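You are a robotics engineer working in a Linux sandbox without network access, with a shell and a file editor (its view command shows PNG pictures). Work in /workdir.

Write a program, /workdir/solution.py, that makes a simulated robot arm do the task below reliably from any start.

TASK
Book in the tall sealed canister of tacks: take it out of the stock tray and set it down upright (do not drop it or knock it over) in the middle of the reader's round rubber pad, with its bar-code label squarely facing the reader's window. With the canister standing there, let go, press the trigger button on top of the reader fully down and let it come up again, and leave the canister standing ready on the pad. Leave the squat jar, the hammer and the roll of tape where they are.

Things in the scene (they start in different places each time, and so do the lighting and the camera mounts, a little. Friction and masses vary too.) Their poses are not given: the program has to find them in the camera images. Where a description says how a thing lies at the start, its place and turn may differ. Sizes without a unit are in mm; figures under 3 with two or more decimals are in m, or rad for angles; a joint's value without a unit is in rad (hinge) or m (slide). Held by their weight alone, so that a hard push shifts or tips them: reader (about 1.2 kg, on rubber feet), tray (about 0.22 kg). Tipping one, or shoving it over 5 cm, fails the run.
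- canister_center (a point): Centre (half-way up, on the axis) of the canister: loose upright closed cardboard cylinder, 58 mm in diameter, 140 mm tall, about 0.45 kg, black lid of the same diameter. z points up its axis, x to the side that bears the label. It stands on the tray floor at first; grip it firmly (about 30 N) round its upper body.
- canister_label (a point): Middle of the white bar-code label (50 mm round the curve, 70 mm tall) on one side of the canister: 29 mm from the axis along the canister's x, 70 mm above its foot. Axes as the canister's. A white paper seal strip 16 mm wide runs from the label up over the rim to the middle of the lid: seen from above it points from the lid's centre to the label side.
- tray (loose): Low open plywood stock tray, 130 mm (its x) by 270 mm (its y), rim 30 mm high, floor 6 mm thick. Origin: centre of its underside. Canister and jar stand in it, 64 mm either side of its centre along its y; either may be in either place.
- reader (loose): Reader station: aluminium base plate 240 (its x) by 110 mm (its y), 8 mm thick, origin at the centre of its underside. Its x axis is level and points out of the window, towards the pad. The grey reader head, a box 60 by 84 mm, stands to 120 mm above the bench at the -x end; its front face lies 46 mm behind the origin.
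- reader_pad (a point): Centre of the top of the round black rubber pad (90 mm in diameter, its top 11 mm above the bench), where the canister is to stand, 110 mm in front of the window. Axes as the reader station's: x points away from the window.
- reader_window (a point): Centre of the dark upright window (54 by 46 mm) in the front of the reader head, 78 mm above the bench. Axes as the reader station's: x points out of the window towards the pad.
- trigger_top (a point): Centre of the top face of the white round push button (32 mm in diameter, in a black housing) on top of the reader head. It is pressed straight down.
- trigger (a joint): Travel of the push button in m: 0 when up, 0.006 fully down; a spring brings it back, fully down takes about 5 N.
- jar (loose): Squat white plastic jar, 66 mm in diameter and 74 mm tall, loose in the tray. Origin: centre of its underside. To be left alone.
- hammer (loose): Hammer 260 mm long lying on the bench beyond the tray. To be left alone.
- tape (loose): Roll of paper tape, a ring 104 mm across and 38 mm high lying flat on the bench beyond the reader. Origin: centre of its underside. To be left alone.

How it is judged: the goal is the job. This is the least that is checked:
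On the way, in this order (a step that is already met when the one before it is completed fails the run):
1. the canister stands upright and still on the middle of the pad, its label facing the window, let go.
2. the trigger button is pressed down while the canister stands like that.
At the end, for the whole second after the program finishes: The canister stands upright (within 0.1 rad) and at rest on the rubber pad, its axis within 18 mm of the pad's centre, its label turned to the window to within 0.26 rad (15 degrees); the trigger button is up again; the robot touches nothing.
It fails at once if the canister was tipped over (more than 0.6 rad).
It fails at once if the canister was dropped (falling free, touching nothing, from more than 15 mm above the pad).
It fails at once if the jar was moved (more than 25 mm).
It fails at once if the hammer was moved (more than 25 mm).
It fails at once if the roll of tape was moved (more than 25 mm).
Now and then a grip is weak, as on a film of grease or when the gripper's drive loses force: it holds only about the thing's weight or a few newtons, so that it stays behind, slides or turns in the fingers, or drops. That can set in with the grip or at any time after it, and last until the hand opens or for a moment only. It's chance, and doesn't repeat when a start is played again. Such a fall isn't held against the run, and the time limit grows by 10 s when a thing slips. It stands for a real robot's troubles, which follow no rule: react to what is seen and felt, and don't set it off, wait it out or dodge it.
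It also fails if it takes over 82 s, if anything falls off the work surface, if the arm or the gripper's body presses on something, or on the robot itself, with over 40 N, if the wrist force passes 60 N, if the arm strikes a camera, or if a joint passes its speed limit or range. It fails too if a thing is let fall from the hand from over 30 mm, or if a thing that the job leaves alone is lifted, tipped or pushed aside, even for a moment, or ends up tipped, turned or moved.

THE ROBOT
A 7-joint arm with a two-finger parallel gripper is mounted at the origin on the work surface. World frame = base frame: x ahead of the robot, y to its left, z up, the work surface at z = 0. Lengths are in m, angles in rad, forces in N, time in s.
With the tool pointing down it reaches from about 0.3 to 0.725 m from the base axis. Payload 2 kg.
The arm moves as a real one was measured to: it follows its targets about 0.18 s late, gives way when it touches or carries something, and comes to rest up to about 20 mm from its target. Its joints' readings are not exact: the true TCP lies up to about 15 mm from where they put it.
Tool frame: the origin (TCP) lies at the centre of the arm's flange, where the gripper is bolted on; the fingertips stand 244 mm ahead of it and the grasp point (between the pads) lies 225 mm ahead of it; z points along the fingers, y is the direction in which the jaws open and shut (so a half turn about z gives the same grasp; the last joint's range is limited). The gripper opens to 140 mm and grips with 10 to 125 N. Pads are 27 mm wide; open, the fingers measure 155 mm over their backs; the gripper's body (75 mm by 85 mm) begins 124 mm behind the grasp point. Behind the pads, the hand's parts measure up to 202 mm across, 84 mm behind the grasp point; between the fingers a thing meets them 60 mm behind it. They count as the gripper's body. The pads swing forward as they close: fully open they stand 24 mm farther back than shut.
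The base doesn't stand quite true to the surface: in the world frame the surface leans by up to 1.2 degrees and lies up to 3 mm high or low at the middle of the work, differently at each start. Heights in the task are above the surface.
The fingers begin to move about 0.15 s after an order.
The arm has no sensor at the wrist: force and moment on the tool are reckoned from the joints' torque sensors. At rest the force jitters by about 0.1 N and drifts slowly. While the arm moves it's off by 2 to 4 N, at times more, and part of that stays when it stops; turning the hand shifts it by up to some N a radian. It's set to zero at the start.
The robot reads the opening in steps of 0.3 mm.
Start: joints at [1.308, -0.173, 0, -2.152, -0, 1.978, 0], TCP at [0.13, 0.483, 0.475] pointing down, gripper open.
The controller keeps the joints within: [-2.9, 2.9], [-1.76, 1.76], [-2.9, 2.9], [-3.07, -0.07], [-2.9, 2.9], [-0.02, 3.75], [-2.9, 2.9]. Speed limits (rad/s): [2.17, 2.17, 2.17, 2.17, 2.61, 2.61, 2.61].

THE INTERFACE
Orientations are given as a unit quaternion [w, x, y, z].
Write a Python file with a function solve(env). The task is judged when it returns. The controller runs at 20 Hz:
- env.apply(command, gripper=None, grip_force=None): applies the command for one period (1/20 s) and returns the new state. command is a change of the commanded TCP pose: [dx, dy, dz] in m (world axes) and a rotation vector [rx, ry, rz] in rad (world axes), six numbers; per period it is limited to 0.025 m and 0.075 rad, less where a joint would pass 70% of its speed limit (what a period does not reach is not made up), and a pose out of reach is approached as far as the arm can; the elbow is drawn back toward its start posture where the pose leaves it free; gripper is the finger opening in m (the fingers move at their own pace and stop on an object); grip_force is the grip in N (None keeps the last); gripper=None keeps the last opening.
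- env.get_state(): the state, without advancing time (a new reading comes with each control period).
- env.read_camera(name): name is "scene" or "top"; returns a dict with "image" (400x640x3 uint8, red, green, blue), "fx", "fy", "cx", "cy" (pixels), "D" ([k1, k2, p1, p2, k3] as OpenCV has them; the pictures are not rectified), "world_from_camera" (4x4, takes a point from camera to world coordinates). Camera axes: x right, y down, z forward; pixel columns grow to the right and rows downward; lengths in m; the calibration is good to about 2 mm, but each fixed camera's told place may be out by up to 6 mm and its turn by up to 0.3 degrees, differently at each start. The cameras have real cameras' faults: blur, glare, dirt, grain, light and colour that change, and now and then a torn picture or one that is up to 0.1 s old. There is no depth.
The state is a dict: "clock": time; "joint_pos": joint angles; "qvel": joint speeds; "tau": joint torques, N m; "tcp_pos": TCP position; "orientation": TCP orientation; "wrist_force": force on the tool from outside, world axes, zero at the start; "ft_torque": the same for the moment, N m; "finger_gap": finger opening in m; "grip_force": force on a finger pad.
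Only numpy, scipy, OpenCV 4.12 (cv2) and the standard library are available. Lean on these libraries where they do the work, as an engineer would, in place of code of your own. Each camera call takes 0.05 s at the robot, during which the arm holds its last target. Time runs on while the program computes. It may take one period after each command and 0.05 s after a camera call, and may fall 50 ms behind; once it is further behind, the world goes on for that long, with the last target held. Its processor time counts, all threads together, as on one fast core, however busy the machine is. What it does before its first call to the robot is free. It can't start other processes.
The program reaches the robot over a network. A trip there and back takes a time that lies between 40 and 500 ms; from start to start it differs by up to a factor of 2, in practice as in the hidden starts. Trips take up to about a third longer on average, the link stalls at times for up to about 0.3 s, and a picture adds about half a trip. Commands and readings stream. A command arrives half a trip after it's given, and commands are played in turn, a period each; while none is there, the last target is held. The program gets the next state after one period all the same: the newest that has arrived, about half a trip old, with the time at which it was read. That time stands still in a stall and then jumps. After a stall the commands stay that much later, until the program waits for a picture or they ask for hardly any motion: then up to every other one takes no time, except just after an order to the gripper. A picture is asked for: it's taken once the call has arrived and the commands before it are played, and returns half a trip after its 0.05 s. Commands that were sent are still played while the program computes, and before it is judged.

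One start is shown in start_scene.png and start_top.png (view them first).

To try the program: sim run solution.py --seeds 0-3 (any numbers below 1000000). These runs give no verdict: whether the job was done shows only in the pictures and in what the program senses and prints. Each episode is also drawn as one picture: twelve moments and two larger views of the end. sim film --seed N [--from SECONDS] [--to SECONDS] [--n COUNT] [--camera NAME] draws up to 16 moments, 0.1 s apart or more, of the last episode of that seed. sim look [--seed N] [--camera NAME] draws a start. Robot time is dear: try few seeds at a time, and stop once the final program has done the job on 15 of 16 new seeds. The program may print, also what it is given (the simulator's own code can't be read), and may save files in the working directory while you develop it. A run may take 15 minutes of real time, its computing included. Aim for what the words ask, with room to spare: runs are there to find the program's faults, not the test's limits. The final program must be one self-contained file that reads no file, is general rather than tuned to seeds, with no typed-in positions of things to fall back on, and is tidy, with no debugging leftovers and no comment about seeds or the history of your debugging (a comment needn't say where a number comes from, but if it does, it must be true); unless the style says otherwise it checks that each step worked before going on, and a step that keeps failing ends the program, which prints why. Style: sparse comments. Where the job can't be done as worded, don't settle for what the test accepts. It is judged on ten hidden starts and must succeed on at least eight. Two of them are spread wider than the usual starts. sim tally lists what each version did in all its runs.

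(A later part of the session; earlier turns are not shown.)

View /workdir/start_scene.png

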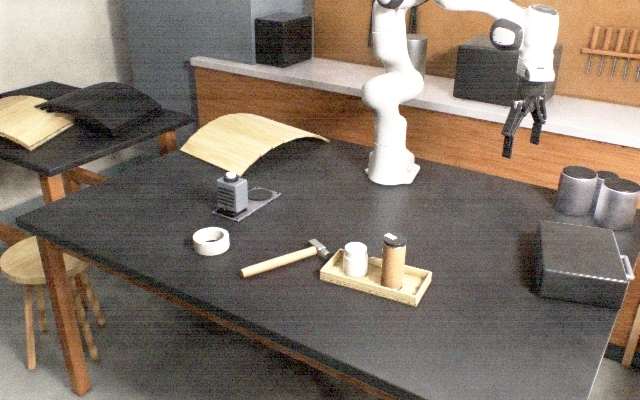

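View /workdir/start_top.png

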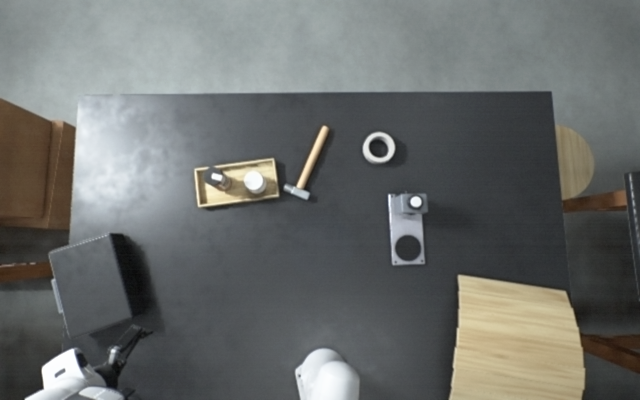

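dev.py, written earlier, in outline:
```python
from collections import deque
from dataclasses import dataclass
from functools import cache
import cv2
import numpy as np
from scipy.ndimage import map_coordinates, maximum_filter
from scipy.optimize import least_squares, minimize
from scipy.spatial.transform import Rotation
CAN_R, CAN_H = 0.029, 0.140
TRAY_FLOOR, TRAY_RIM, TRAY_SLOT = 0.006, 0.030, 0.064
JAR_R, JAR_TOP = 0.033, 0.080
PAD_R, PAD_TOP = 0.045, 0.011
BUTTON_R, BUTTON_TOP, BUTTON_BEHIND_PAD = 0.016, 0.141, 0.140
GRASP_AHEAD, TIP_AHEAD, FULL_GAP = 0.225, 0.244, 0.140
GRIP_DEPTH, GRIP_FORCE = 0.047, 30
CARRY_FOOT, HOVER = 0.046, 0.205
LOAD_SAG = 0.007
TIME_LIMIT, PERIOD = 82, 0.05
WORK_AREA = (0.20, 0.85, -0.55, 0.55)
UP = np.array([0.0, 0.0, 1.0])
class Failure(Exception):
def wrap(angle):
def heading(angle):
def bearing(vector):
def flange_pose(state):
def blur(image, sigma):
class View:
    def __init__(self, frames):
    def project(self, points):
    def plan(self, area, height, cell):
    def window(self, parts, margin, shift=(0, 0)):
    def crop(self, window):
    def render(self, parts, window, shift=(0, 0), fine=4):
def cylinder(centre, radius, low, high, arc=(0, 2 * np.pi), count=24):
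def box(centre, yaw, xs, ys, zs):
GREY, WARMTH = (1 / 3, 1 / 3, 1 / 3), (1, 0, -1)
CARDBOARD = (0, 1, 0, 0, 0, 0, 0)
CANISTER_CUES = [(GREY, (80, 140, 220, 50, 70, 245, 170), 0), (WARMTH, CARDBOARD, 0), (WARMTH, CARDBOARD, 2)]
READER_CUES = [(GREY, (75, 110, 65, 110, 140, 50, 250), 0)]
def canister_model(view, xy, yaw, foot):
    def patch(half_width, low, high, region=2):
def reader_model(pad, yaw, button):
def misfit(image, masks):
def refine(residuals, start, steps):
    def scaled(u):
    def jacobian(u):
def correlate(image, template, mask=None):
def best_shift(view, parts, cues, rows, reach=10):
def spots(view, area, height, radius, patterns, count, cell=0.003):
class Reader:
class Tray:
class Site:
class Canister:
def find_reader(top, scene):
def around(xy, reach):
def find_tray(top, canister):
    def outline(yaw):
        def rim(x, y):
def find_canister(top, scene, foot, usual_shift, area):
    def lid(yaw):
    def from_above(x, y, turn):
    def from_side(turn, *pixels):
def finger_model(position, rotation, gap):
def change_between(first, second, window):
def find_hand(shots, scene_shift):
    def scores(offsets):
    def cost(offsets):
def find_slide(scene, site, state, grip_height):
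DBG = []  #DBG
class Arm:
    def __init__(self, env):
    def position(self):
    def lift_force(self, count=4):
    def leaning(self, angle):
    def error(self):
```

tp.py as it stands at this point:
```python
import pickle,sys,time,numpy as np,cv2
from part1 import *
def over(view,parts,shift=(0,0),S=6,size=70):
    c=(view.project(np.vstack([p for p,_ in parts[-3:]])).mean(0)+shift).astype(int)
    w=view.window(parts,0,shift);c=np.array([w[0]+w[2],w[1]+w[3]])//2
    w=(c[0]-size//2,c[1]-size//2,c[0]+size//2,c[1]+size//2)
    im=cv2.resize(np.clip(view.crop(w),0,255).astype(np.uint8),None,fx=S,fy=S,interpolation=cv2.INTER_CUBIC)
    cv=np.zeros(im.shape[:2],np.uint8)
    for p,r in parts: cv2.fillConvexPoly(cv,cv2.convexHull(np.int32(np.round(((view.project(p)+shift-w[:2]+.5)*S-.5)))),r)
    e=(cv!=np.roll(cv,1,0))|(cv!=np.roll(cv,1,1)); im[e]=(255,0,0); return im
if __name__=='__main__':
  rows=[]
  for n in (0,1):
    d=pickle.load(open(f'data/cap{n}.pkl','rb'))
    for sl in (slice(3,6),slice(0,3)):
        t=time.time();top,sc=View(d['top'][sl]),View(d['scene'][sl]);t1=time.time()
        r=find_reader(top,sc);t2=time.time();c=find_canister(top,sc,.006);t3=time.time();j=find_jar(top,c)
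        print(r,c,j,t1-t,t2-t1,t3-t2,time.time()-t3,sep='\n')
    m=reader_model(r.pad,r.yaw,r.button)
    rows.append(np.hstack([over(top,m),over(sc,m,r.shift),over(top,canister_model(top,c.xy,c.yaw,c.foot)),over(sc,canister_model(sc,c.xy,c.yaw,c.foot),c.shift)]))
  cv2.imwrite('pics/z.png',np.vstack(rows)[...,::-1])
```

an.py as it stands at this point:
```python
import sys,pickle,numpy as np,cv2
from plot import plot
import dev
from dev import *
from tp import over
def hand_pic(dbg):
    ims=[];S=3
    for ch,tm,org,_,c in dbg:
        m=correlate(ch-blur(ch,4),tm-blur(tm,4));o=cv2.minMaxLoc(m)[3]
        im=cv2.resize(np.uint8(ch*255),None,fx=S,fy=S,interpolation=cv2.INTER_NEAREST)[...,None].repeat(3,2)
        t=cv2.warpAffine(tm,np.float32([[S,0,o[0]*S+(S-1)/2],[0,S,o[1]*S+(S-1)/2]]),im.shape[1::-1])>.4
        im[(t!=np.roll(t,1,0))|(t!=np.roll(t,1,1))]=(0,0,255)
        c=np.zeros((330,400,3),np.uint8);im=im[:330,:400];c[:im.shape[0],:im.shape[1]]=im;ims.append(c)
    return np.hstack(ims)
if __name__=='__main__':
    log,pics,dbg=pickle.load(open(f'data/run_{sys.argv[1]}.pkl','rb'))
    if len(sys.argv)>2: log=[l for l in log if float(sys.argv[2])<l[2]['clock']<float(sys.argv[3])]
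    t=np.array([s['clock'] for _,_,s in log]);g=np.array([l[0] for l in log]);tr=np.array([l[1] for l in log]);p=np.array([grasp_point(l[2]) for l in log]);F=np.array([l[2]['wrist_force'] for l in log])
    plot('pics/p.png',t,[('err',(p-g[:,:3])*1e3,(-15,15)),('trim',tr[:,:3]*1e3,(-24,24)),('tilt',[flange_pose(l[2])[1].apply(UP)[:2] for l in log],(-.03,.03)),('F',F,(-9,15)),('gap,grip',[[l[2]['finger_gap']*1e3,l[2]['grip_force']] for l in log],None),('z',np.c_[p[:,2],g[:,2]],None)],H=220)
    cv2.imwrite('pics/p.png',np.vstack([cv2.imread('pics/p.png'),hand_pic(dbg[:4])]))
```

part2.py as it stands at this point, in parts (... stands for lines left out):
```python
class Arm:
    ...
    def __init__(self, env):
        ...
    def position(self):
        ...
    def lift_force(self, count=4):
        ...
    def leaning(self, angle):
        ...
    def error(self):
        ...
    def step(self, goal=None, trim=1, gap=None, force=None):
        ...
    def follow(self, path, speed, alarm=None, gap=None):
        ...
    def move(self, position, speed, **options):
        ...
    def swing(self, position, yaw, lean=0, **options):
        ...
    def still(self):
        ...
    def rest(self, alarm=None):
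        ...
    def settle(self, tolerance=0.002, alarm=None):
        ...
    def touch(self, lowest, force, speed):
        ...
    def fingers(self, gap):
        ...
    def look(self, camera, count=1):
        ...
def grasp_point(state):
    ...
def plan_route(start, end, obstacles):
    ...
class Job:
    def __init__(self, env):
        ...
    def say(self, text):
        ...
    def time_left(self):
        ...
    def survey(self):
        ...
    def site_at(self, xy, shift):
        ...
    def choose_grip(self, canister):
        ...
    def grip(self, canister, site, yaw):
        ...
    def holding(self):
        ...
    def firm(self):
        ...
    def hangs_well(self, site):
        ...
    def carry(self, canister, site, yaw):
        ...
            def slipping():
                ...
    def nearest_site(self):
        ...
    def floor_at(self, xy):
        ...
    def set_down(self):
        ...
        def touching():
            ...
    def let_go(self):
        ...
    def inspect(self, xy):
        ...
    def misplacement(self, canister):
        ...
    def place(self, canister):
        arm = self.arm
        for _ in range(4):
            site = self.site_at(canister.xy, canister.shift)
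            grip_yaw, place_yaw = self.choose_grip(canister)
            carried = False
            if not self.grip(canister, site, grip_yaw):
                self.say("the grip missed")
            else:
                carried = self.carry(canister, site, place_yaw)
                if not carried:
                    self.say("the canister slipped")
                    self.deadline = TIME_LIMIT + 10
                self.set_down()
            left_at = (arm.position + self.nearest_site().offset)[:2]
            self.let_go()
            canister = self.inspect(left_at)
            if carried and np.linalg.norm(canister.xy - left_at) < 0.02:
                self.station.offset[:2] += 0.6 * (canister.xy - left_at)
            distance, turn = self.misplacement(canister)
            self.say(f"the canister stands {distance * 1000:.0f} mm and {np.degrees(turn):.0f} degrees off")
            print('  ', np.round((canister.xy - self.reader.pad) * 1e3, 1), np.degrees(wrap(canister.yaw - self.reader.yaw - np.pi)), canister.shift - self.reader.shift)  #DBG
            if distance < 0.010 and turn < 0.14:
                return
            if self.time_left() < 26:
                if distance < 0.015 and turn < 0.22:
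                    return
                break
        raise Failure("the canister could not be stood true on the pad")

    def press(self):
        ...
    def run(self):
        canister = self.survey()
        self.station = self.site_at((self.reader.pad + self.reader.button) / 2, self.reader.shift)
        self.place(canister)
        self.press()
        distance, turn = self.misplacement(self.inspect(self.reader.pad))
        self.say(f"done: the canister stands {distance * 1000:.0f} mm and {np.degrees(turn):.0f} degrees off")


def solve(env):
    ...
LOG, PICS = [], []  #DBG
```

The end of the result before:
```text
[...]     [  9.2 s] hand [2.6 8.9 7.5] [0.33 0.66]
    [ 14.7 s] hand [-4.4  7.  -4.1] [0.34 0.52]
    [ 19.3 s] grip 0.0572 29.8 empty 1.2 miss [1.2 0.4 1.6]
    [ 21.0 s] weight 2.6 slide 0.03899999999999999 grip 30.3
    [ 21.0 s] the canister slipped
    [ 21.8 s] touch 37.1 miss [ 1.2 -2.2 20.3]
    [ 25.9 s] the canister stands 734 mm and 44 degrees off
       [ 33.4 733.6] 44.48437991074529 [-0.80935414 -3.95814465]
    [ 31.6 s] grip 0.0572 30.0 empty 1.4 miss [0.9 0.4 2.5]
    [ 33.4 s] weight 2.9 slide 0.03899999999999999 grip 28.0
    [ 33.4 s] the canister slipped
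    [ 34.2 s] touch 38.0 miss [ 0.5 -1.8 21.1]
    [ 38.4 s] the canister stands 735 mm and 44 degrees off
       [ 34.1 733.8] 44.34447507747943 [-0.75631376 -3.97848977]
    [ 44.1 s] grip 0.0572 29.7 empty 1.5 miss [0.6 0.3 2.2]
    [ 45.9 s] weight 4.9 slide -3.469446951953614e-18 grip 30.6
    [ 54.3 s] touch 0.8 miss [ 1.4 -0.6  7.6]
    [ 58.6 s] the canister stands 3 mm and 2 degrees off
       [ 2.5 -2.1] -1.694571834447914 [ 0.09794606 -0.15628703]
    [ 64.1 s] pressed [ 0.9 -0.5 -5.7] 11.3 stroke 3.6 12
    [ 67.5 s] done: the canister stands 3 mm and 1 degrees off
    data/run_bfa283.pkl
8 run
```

```bash
cd /workdir; python3 - <<'E'
import pickle;from dev import *
from tp import over
_,pics,dbg=pickle.load(open('data/run_b53355.pkl','rb'))
rows=[]
for k in (1,2,3):
    ims=[]
    for j in (3,4):
        c,f,s=pics[j+4*k];p=flange_pose(s)[0]
        ims.append(over(View(f),[(cylinder(grasp_point(s),.0001,.25,.25),1)],S=3,size=120))
    ch=dbg[2*k][0]; c=np.zeros((360,360,3),np.uint8);im=cv2.resize(np.uint8(ch*255),None,fx=3,fy=3)[:360,:360];c[:im.shape[0],:im.shape[1]]=im[...,None];ims.append(c)
    rows.append(np.hstack(ims))
cv2.imwrite('pics/z.png',np.vstack(rows)[...,::-1])
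E
sim film --seed 15 --from 18.5 --to 35 --n 16; python3 an.py 86fcc3 12 46
```

View /workdir/pics/z.png

View /workdir/pics/p.png

```text
picture: /workdir/pics/part_0_15.png
```

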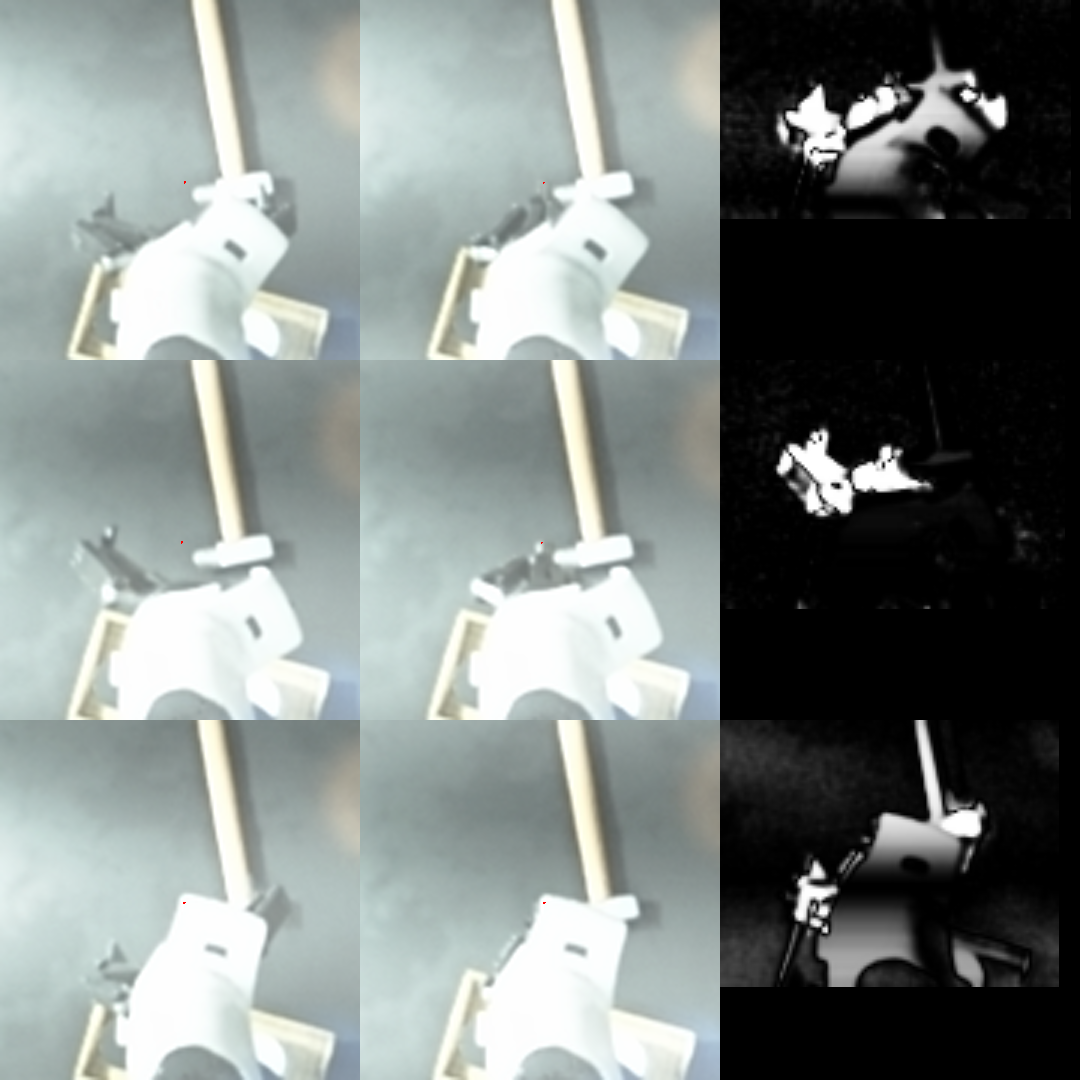

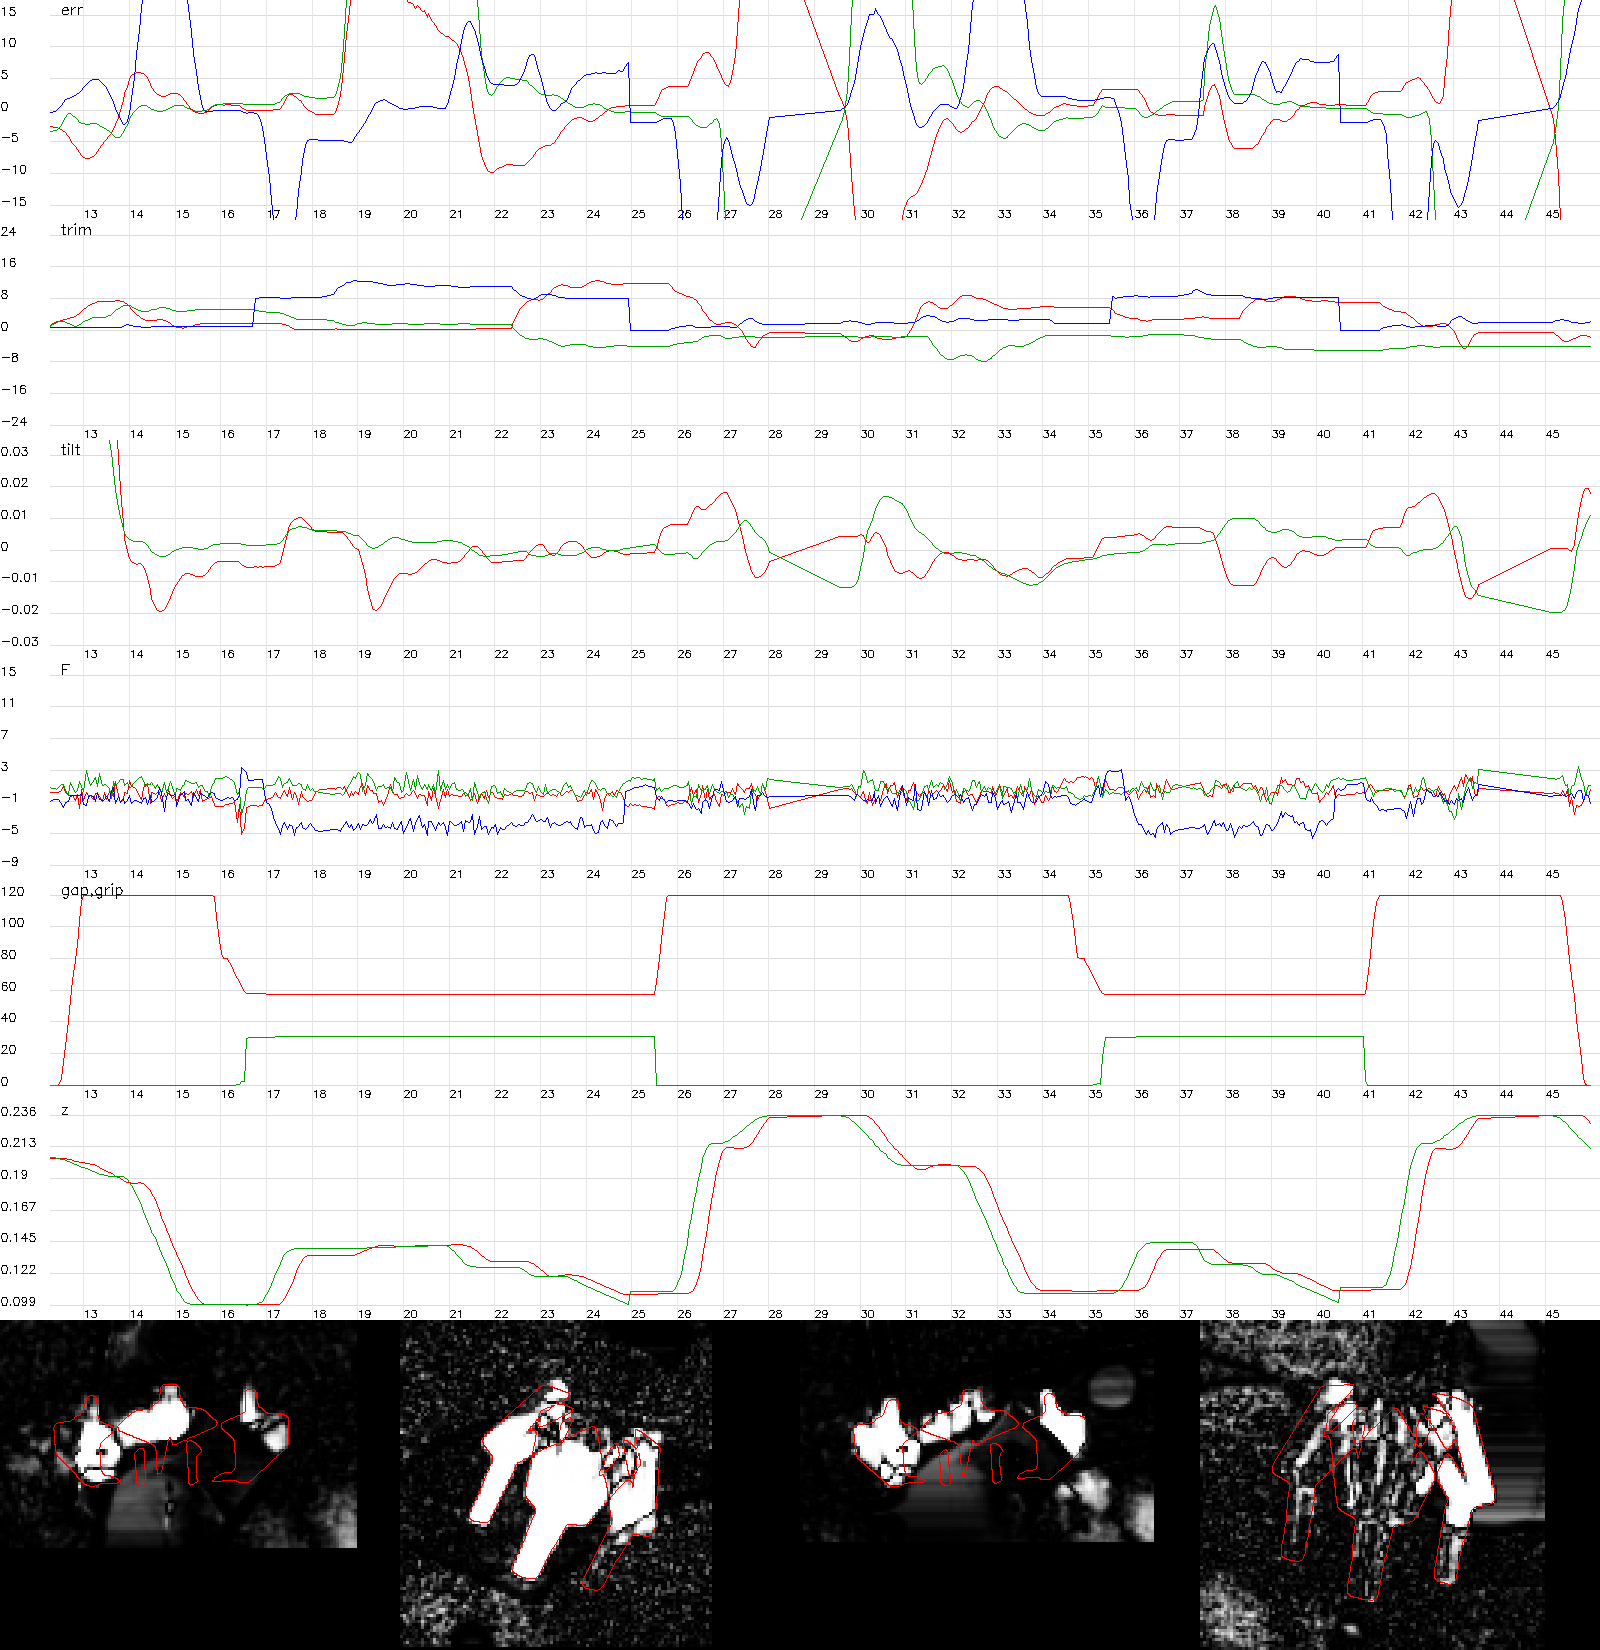

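```bash
cd /workdir; grep -A6 "seed 11: ran" runs.log | cut -c1-400; python3 - <<'E'
import pickle;from dev import *
from tp import over
_,pics,dbg=pickle.load(open('data/run_b53355.pkl','rb'))
top,sc=View(pics[0][1]),View(pics[1][1])
yaws=np.arange(24)*np.pi/12
def lid(yaw):
    c, s = heading(yaw)
    return lambda x, y: (c * x + s * y > -0.001) & (abs(c * y - s * x) < 0.009)
for s,xy,k in spots(top,WORK_AREA,.146,.029,[lid(y) for y in yaws],30): print(round(float(s),2),xy.round(3),k,best_shift(sc,canister_model(sc,xy,yaws[k],.006),CANISTER_CUES,28))
a=cv2.resize(np.hstack([top.image[100:300,160:480],sc.image[130:330,160:480]]),None,fx=2.8125,fy=2.8125,interpolation=cv2.INTER_CUBIC).clip(0,255).astype(np.uint8)
rows=[]
for n in ('86fcc3','2ff108','b347d2'):
    log,pics,dbg=pickle.load(open(f'data/run_{n}.pkl','rb'))
    t0,s0=View(pics[0][1]),View(pics[1][1]);r=find_reader(t0,s0);c0=find_canister(t0,s0,.006,r.shift,WORK_AREA);print(r,c0)
    s=pics[10][2];v=View(pics[10][1]);P,R=flange_pose(s)
    off={'86fcc3':[-4.1,7.7,-.4],'2ff108':[5,5.3,1.1],'b347d2':[-3.5,5.6,1.6]}[n];P=P+np.array(off)/1e3;g=P+R.apply(.225*UP)
    print([round(l[0][3],2) for l in log if abs(l[2]['finger_gap']-.058)<.003][::20])
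    top,sc=View(pics[11][1]),View(pics[12][1]);c=find_canister(top,sc,.011,r.shift,around(r.pad,.1))
    m=reader_model(r.pad,r.yaw,r.button)
    rows.append(np.hstack([over(t0,canister_model(t0,c0.xy,c0.yaw,.006),S=9,size=40),over(s0,canister_model(s0,c0.xy,c0.yaw,.006),c0.shift,S=6,size=60),over(v,[(cylinder(g,.029,g[2]-.093,g[2]+.047),2)]+finger_model(P,R,.058)[8:10],c0.shift,S=5,size=72),over(top,m[1:2]+canister_model(top,c.xy,c.yaw,.011),S=8,size=45),over(s0,m,r.shift,S=5,size=72)]))
cv2.imwrite('pics/z.png',np.vstack([a]+rows)[...,::-1])
E
```

View /workdir/pics/z.png

View /workdir/pics/part_0_15.png

```text
seed 11: ran (23.16 s, 1.49 s of it while the program computed)
  peaks (forces smoothed over 0.04 s; joint_speed as a share of its limit): {'wrist_N': 3.93, 'joint_speed': 0.43}
  printed:
    reader score 1.850085
    reader scene 0.886508047580719 [-3.  0.] yaw diff -0.006701759517022676 0.1413292152710516
      can scores [0.58, 0.36, 0.31]
       Reader(pad=array([ 0.42726167, -0.29378943]), yaw=np.float64(-3.0118199662222125), button=array([ 0.56727678, -0.27456142]), shift=array([-2.99682247, -0.19139209])) Canister(xy=array([0.61087936, 0.18673119]), yaw=np.float64(-1.327196374824446), foot=0.006, shift=array([-9.73510751, -0.97218076]))
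0.88 [0.626 0.11 ] 7 (0.3611007034778595, array([10.,  2.]))
0.8 [ 0.557 -0.283] 3 (0.17127390205860138, array([9., 8.]))
0.8 [ 0.305 -0.406] 15 (0.10626498609781265, array([-8., -1.]))
0.78 [ 0.578 -0.283] 9 (0.11162254959344864, array([ 2., 10.]))
0.78 [ 0.581 -0.19 ] 14 (0.09178181737661362, array([ 5., 10.]))
0.77 [0.611 0.185] 19 (0.5728236436843872, array([-10.,  -3.]))
0.76 [ 0.593 -0.301] 9 (0.13023215532302856, array([ 9., 10.]))
0.75 [ 0.452 -0.304] 3 (0.08007854223251343, array([10., 10.]))
0.74 [ 0.404 -0.307] 9 (0.07738455384969711, array([10.,  9.]))
0.74 [ 0.383 -0.292] 22 (0.08017373830080032, array([10.,  5.]))
0.74 [ 0.377 -0.238] 3 (0.12894631922245026, array([ 4., -2.]))
0.73 [0.383 0.08 ] 3 (0.1119462177157402, array([ 4., -7.]))
0.73 [ 0.374 -0.214] 21 (0.11562623828649521, array([ 8., -8.]))
0.73 [0.491 0.05 ] 8 (0.1307568997144699, array([10., 10.]))
0.72 [ 0.38  -0.313] 3 (0.1107158437371254, array([10.,  8.]))
0.68 [ 0.587 -0.232] 11 (0.07516179233789444, array([-10.,   8.]))
0.68 [ 0.656 -0.172] 3 (0.1895395964384079, array([ 4., -2.]))
0.68 [ 0.431 -0.211] 23 (0.09589044004678726, array([ 10., -10.]))
0.68 [ 0.524 -0.292] 10 (-0.007134713232517242, array([-10.,  10.]))
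0.67 [ 0.668 -0.22 ] 23 (0.033858511596918106, array([-10.,  10.]))
0.66 [ 0.704 -0.145] 13 (0.21779096126556396, array([-10.,  10.]))
0.65 [0.485 0.26 ] 1 (0.6666949391365051, array([-3.,  1.]))
0.64 [ 0.743 -0.199] 15 (0.2909468710422516, array([ 4., 10.]))
0.64 [ 0.743 -0.178] 17 (0.3670191764831543, array([-2., 10.]))
0.63 [0.83  0.188] 14 (0.36611759662628174, array([ 8., 10.]))
0.58 [0.74  0.167] 1 (0.15566150844097137, array([ 8., 10.]))
0.58 [0.323 0.506] 21 (0.08251003175973892, array([-3.,  6.]))
0.57 [ 0.203 -0.4  ] 17 (0.11162028461694717, array([-10.,  -9.]))
0.57 [0.671 0.155] 1 (0.44504690170288086, array([ 8., -9.]))
0.57 [0.707 0.164] 13 (0.17878282070159912, array([ 10., -10.]))
reader score 1.876808
reader scene 0.9083749651908875 [-1.  1.] yaw diff -0.0010114276989878768 0.14148035628277073
  can scores [0.89, 0.48, 0.48]
Reader(pad=array([ 0.49812152, -0.21222177]), yaw=np.float64(2.958143387220195), button=array([ 0.63725392, -0.23789019]), shift=array([-1.16552131,  1.15940818])) Canister(xy=array([0.6264291 , 0.19633246]), yaw=np.float64(-2.404675001061264), foot=0.006, shift=array([-1.53137689,  1.31175022]))
[np.float64(-1.05), np.float64(-1.05), np.float64(-0.94), np.float64(-0.13), np.float64(0.68), np.float64(1.18), np.float64(1.18), np.float64(1.18), np.float64(1.18), np.float64(2.26), np.float64(2.26), np.float64(2.22), np.float64(2.22), np.float64(2.22), np.float64(2.22)]
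  can scores [0.89, 0.7, 0.53]
Traceback (most recent call last):
  File "<stdin>", line 20, in <module>
ValueError: all the input array dimensions except for the concatenation axis must match exactly, but along dimension 0, the array at index 0 has size 360 and the array at index 3 has size 352
```

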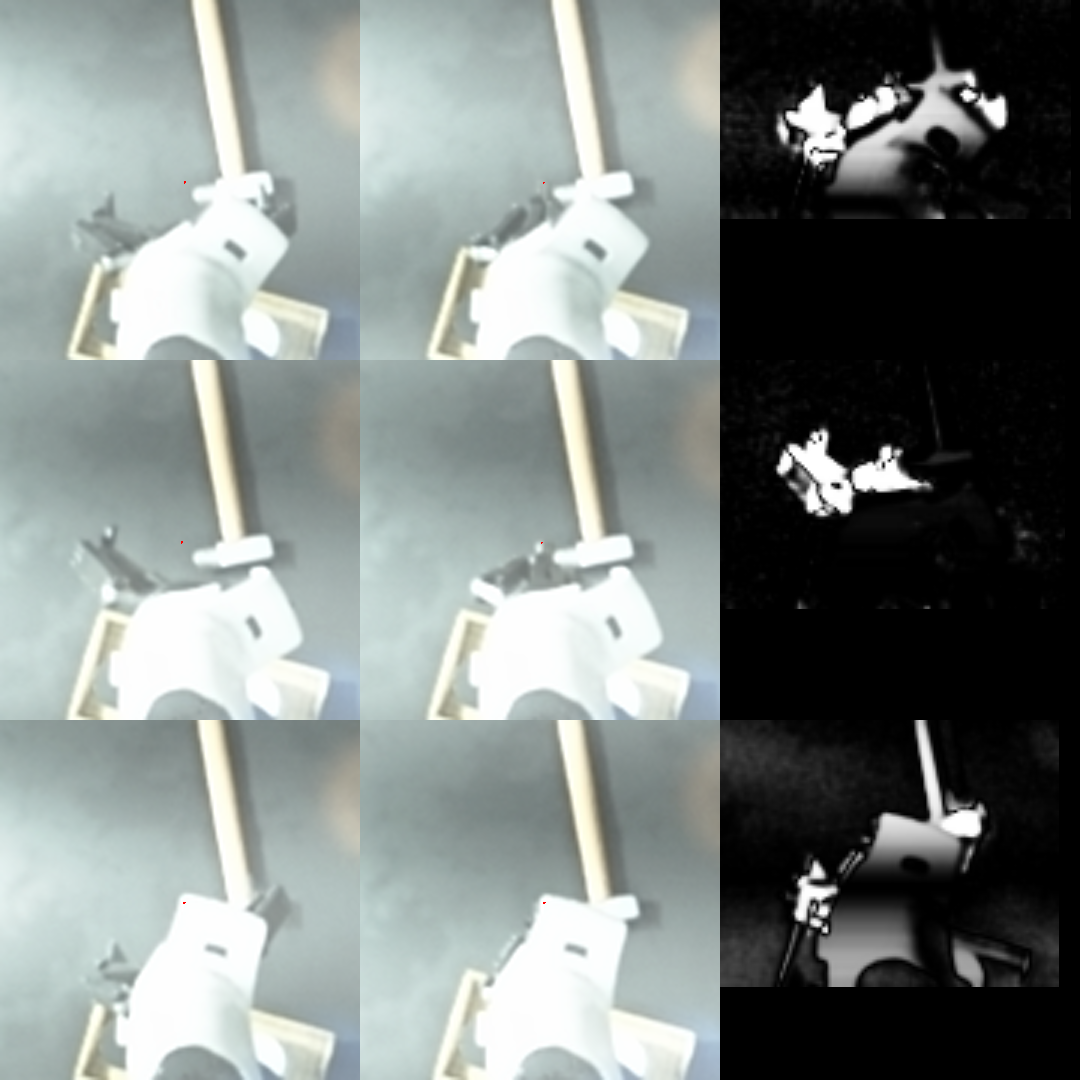

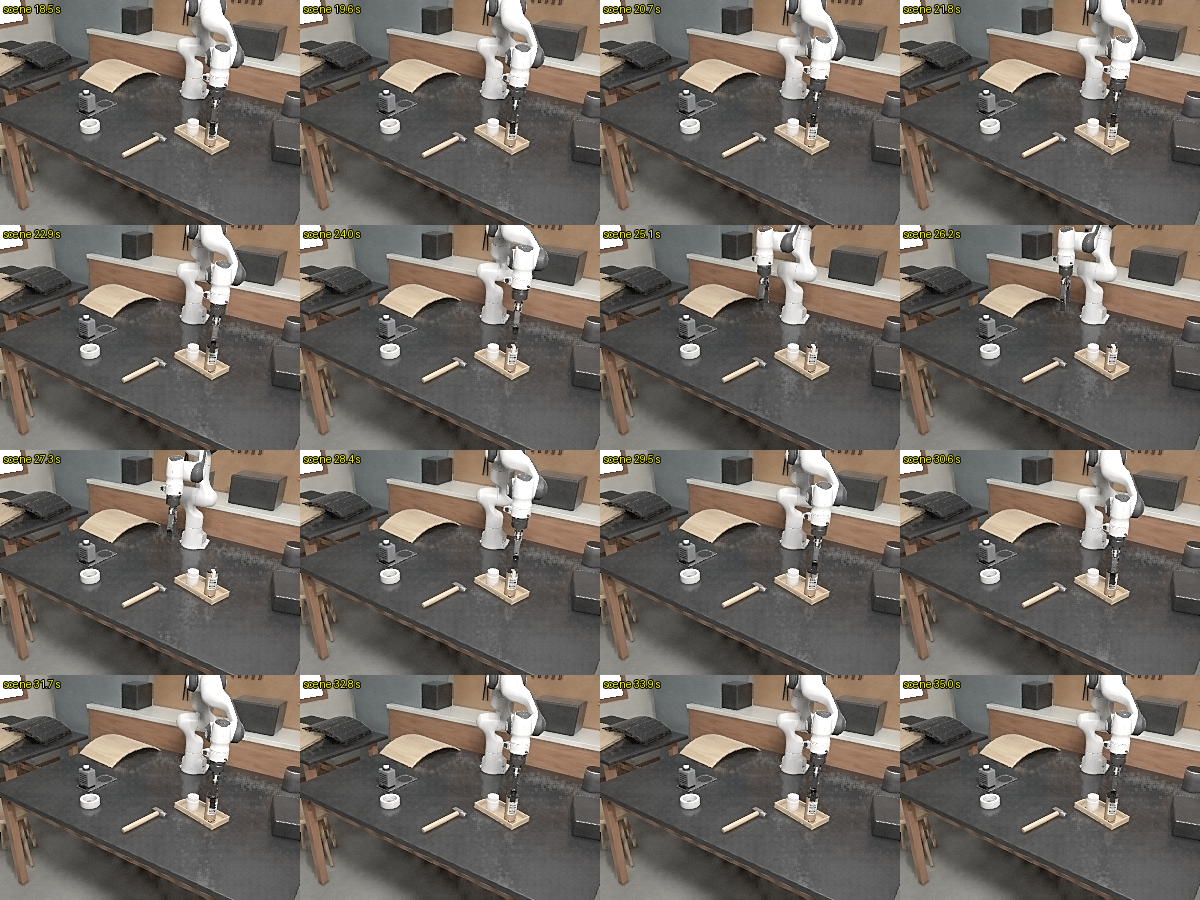

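```bash
cd /workdir; cat > t4.py <<'E'
import pickle;from dev import *
from tp import over
rows=[]
for n in ('86fcc3','2ff108','b347d2'):
    log,pics,dbg=pickle.load(open(f'data/run_{n}.pkl','rb'))
    t0,s0=View(pics[0][1]),View(pics[1][1]);r=find_reader(t0,s0);c0=find_canister(t0,s0,.006,r.shift,WORK_AREA);print(r,c0)
    s=pics[10][2];v=View(pics[10][1]);P,R=flange_pose(s)
    off={'86fcc3':[-4.1,7.7,-.4],'2ff108':[5,5.3,1.1],'b347d2':[-3.5,5.6,1.6]}[n];P=P+np.array(off)/1e3;g=P+R.apply(.225*UP)
    print([round(float(l[0][3]),2) for l in log if abs(l[2]['finger_gap']-.058)<.003][::20])
    top,sc=View(pics[11][1]),View(pics[12][1]);c=find_canister(top,sc,.011,r.shift,around(r.pad,.1))
    m=reader_model(r.pad,r.yaw,r.button)
    rows.append(np.hstack([over(t0,canister_model(t0,c0.xy,c0.yaw,.006),S=9,size=40),over(s0,canister_model(s0,c0.xy,c0.yaw,.006),c0.shift,S=6,size=60),over(v,[(cylinder(g,.029,g[2]-.093,g[2]+.047),2)]+finger_model(P,R,.058)[8:10],c0.shift,S=5,size=72),over(top,m[1:2]+canister_model(top,c.xy,c.yaw,.011),S=6,size=60),over(s0,m,r.shift,S=5,size=72)]))
cv2.imwrite('pics/z.png',np.vstack(rows)[...,::-1])
E
python3 t4.py | grep -v score
```

View /workdir/pics/z.png

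```text
reader scene 0.9083749651908875 [-1.  1.] yaw diff -0.0010114276989878768 0.14148035628277073
Reader(pad=array([ 0.49812152, -0.21222177]), yaw=np.float64(2.958143387220195), button=array([ 0.63725392, -0.23789019]), shift=array([-1.16552131,  1.15940818])) Canister(xy=array([0.6264291 , 0.19633246]), yaw=np.float64(-2.404675001061264), foot=0.006, shift=array([-1.53137689,  1.31175022]))
[-1.05, -1.05, -0.94, -0.13, 0.68, 1.18, 1.18, 1.18, 1.18, 2.26, 2.26, 2.22, 2.22, 2.22, 2.22]
reader scene 0.8769470453262329 [2. 1.] yaw diff 0.0010284266048818935 0.14288336447742095
Reader(pad=array([ 0.46612427, -0.16018084]), yaw=np.float64(3.0187092922207492), button=array([ 0.60791211, -0.1778405 ]), shift=array([1.78442367, 1.0427356 ])) Canister(xy=array([0.51503824, 0.19146241]), yaw=np.float64(-3.088685146065398), foot=0.006, shift=array([1.66039461, 1.19257913]))
[-1.07, -1.07, -0.92, 0.27, 1.46, 1.89, 1.89, 1.89, 1.89]
reader scene 0.9041871428489685 [-1.  0.] yaw diff -0.017846230778822747 0.13972234884018597
Reader(pad=array([ 0.35555229, -0.37031495]), yaw=np.float64(3.1080260246041007), button=array([ 0.49525738, -0.37251135]), shift=array([-1.06087014,  0.2331259 ])) Canister(xy=array([0.58037591, 0.17928976]), yaw=np.float64(3.1360052410213886), foot=0.006, shift=array([-0.82495927,  1.97753444]))
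[0.1, 2.11, 2.1, 1.32, 0.47, -0.37, -1.06, -1.06, -1.06, -1.06, -1.06]
```

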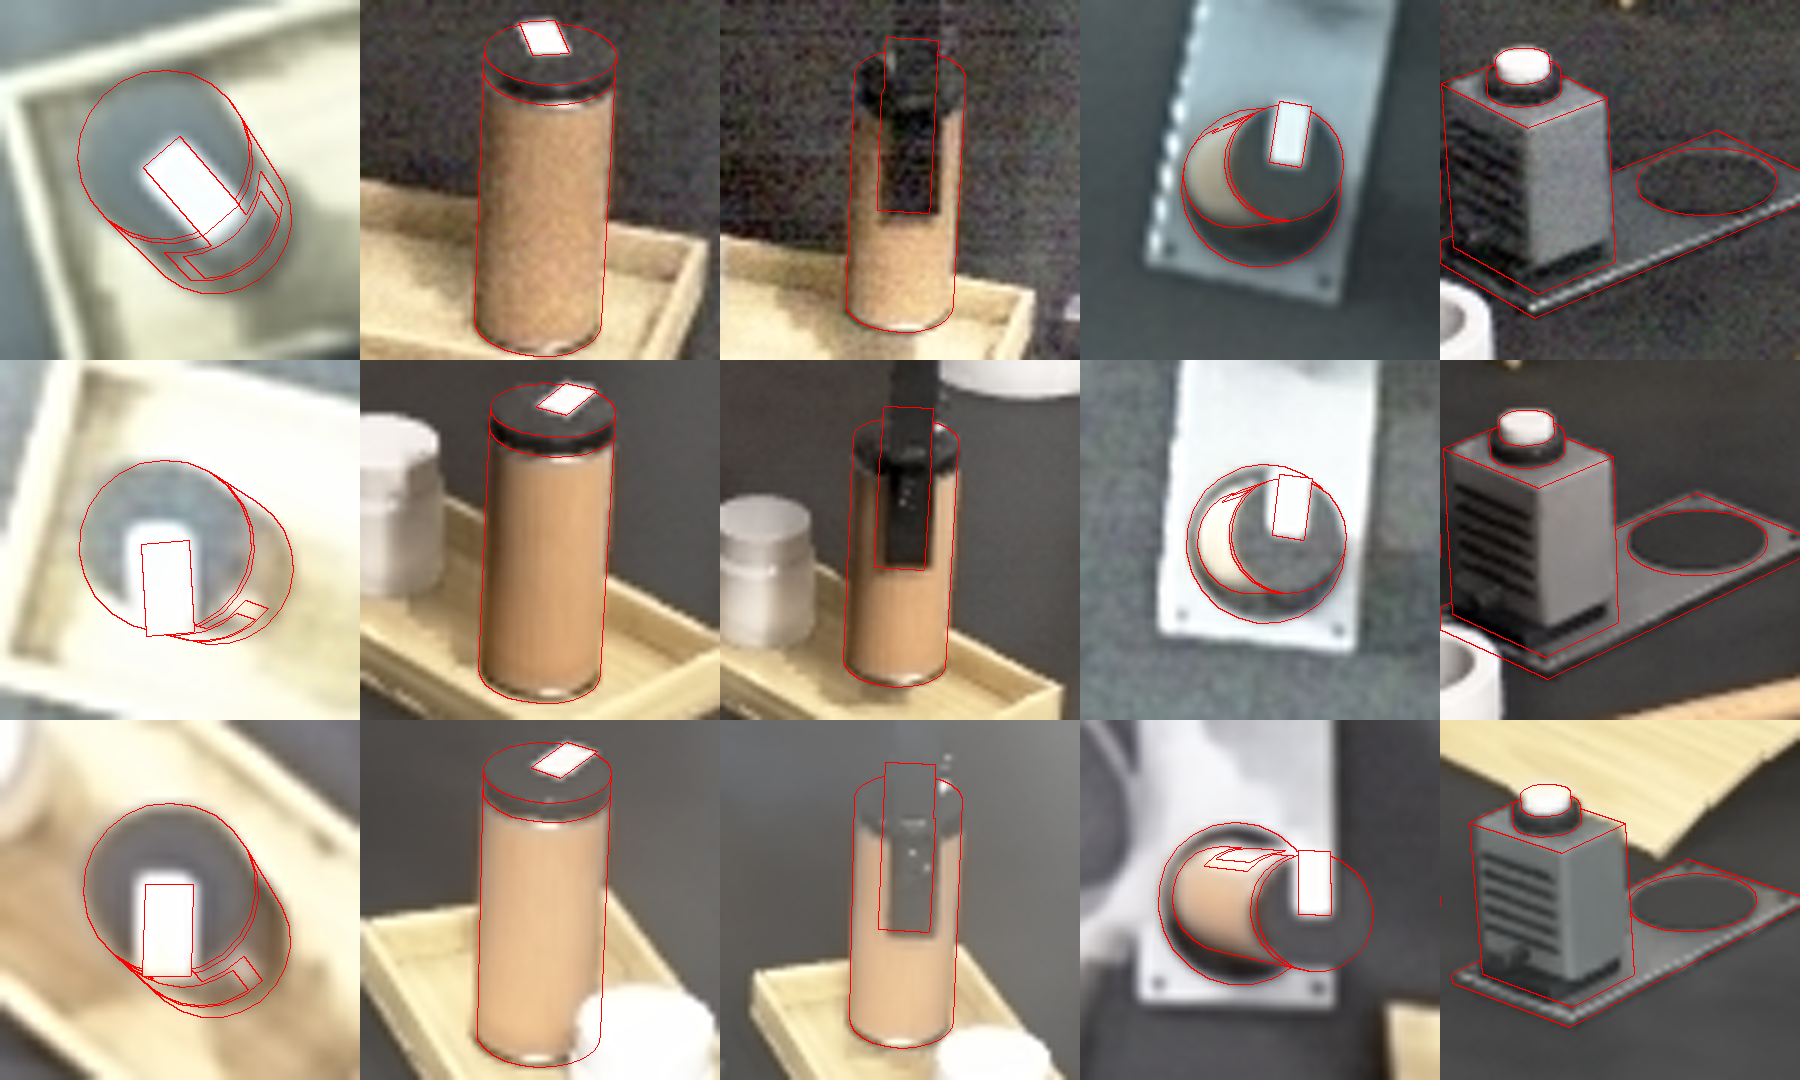

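```bash
cd /workdir; cat > t5.py <<'E'
import pickle,re,io,contextlib;from dev import *
txt=open('runs.log').read()
for blk in re.split(r'(?=seed \d+: ran)',txt)[1:]:
    n=re.search(r'run_(\w+)',blk)[1]; hs=re.findall(r'hand \[(.*?)\]',blk)
    if 'weight' not in blk: continue
    off=np.array(hs[1].split(),float)/1e3
    sh=np.array(re.findall(r'shift=array\(\[(.*?)\]',blk)[1].split(','),float)
    log,pics,dbg=pickle.load(open(f'data/run_{n}.pkl','rb'))
    s=pics[10][2];v=View(pics[10][1]);P,R=flange_pose(s);P=P+off;g=P+R.apply(.225*UP)
    def parts(p):
        side=heading(bearing(v.eye-g)+np.pi/2)
        f=finger_model(P+[*side*p[1],p[3]],R,.058)
        return [(cylinder(g[:2]+side*p[0],.029,g[2]-.093,g[2]+.037+p[2]),1),(cylinder(g[:2]+side*p[0],.029,g[2]+.037+p[2],g[2]+.047+p[2]),2)]+[(q,3) for q,_ in f if (q.mean(0)-g)[:2]@(v.eye-g)[:2]>0]
    w=v.window([(cylinder(g,.029,g[2]-.03,g[2]+.04),1)],4,sh)
    p=refine(lambda p:misfit(v.crop(w),v.render(parts(p),w,sh)),[0,0,0,0],[.001]*4)
    ys=[l[0][3] for l in log if l[2]['grip_force']>20]
    print(blk[:8],(p*1e3).round(1),'off',hs[1],'| q3',pics[7][2]['joint_pos'][2].round(2),s['joint_pos'][2].round(2),'yaw',round(ys[0],2),round(ys[min(len(ys)-1,110)]-ys[0],2),re.search(r'degrees off\n\s+(\[.*?\])',blk)[1])
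E
python3 t5.py
```

```text
seed 4:  [ 2.   0.7 -3.1 -4.2] off -4.6  4.6 -2.  | q3 0.08 0.03 yaw -0.99 -0.17 [4.5 0.2]
seed 5:  [ 1.8  3.5 -1.9 -2.6] off -0.6  3.5 -3.  | q3 0.24 0.03 yaw 1.93 -2.39 [-0.8  5.4]
seed 6:  [ 0.6  1.4 -2.9 -4.6] off -5.3  3.3 -3.6 | q3 0.19 0.05 yaw -1.13 0.9 [5.7 2.2]
seed 7:  [  1.9   4.1 -11.3  -1.1] off -3.3  1.2 -6.3 | q3 0.21 0.04 yaw -1.08 -1.1 [ 3.7 -0.5]
seed 8:  [  2.    2.9 -12.3   0.3] off -0.6  0.8 -0.4 | q3 0.29 0.03 yaw -1.15 -1.27 [ 3.6 -0.9]
seed 9:  [ 0.9  3.8 -2.2  0.3] off 5.  5.3 1.1 | q3 0.12 0.03 yaw -1.07 2.97 [1.3 9.7]
seed 10: [ 1.7  2.4  0.  -2.4] off  0.1  2.6 -3.4 | q3 0.11 -0.04 yaw 2.08 -2.58 [1.5 1.9]
seed 12: [ 0.9  4.3 -2.7 -4.5] off -3.5  5.6  1.6 | q3 0.26 0.03 yaw 2.11 -3.06 [2.8 8.5]
seed 13: [ 0.2  3.3 -7.6 -0.4] off  1.3  8.5 -3.2 | q3 0.18 -0.0 yaw -1.17 -1.07 [-1.6  2.2]
seed 14: [-0.5  4.8 -2.6 -3.9] off -4.1  7.7 -0.4 | q3 0.11 -0.01 yaw -1.05 2.22 [ 5.8 15.3]
seed 15: [ 1.9  4.9  0.7 -0.5] off -4.4  7.  -4.1 | q3 0.23 0.03 yaw -1.21 0.0 [ 33.4 733.6]
```

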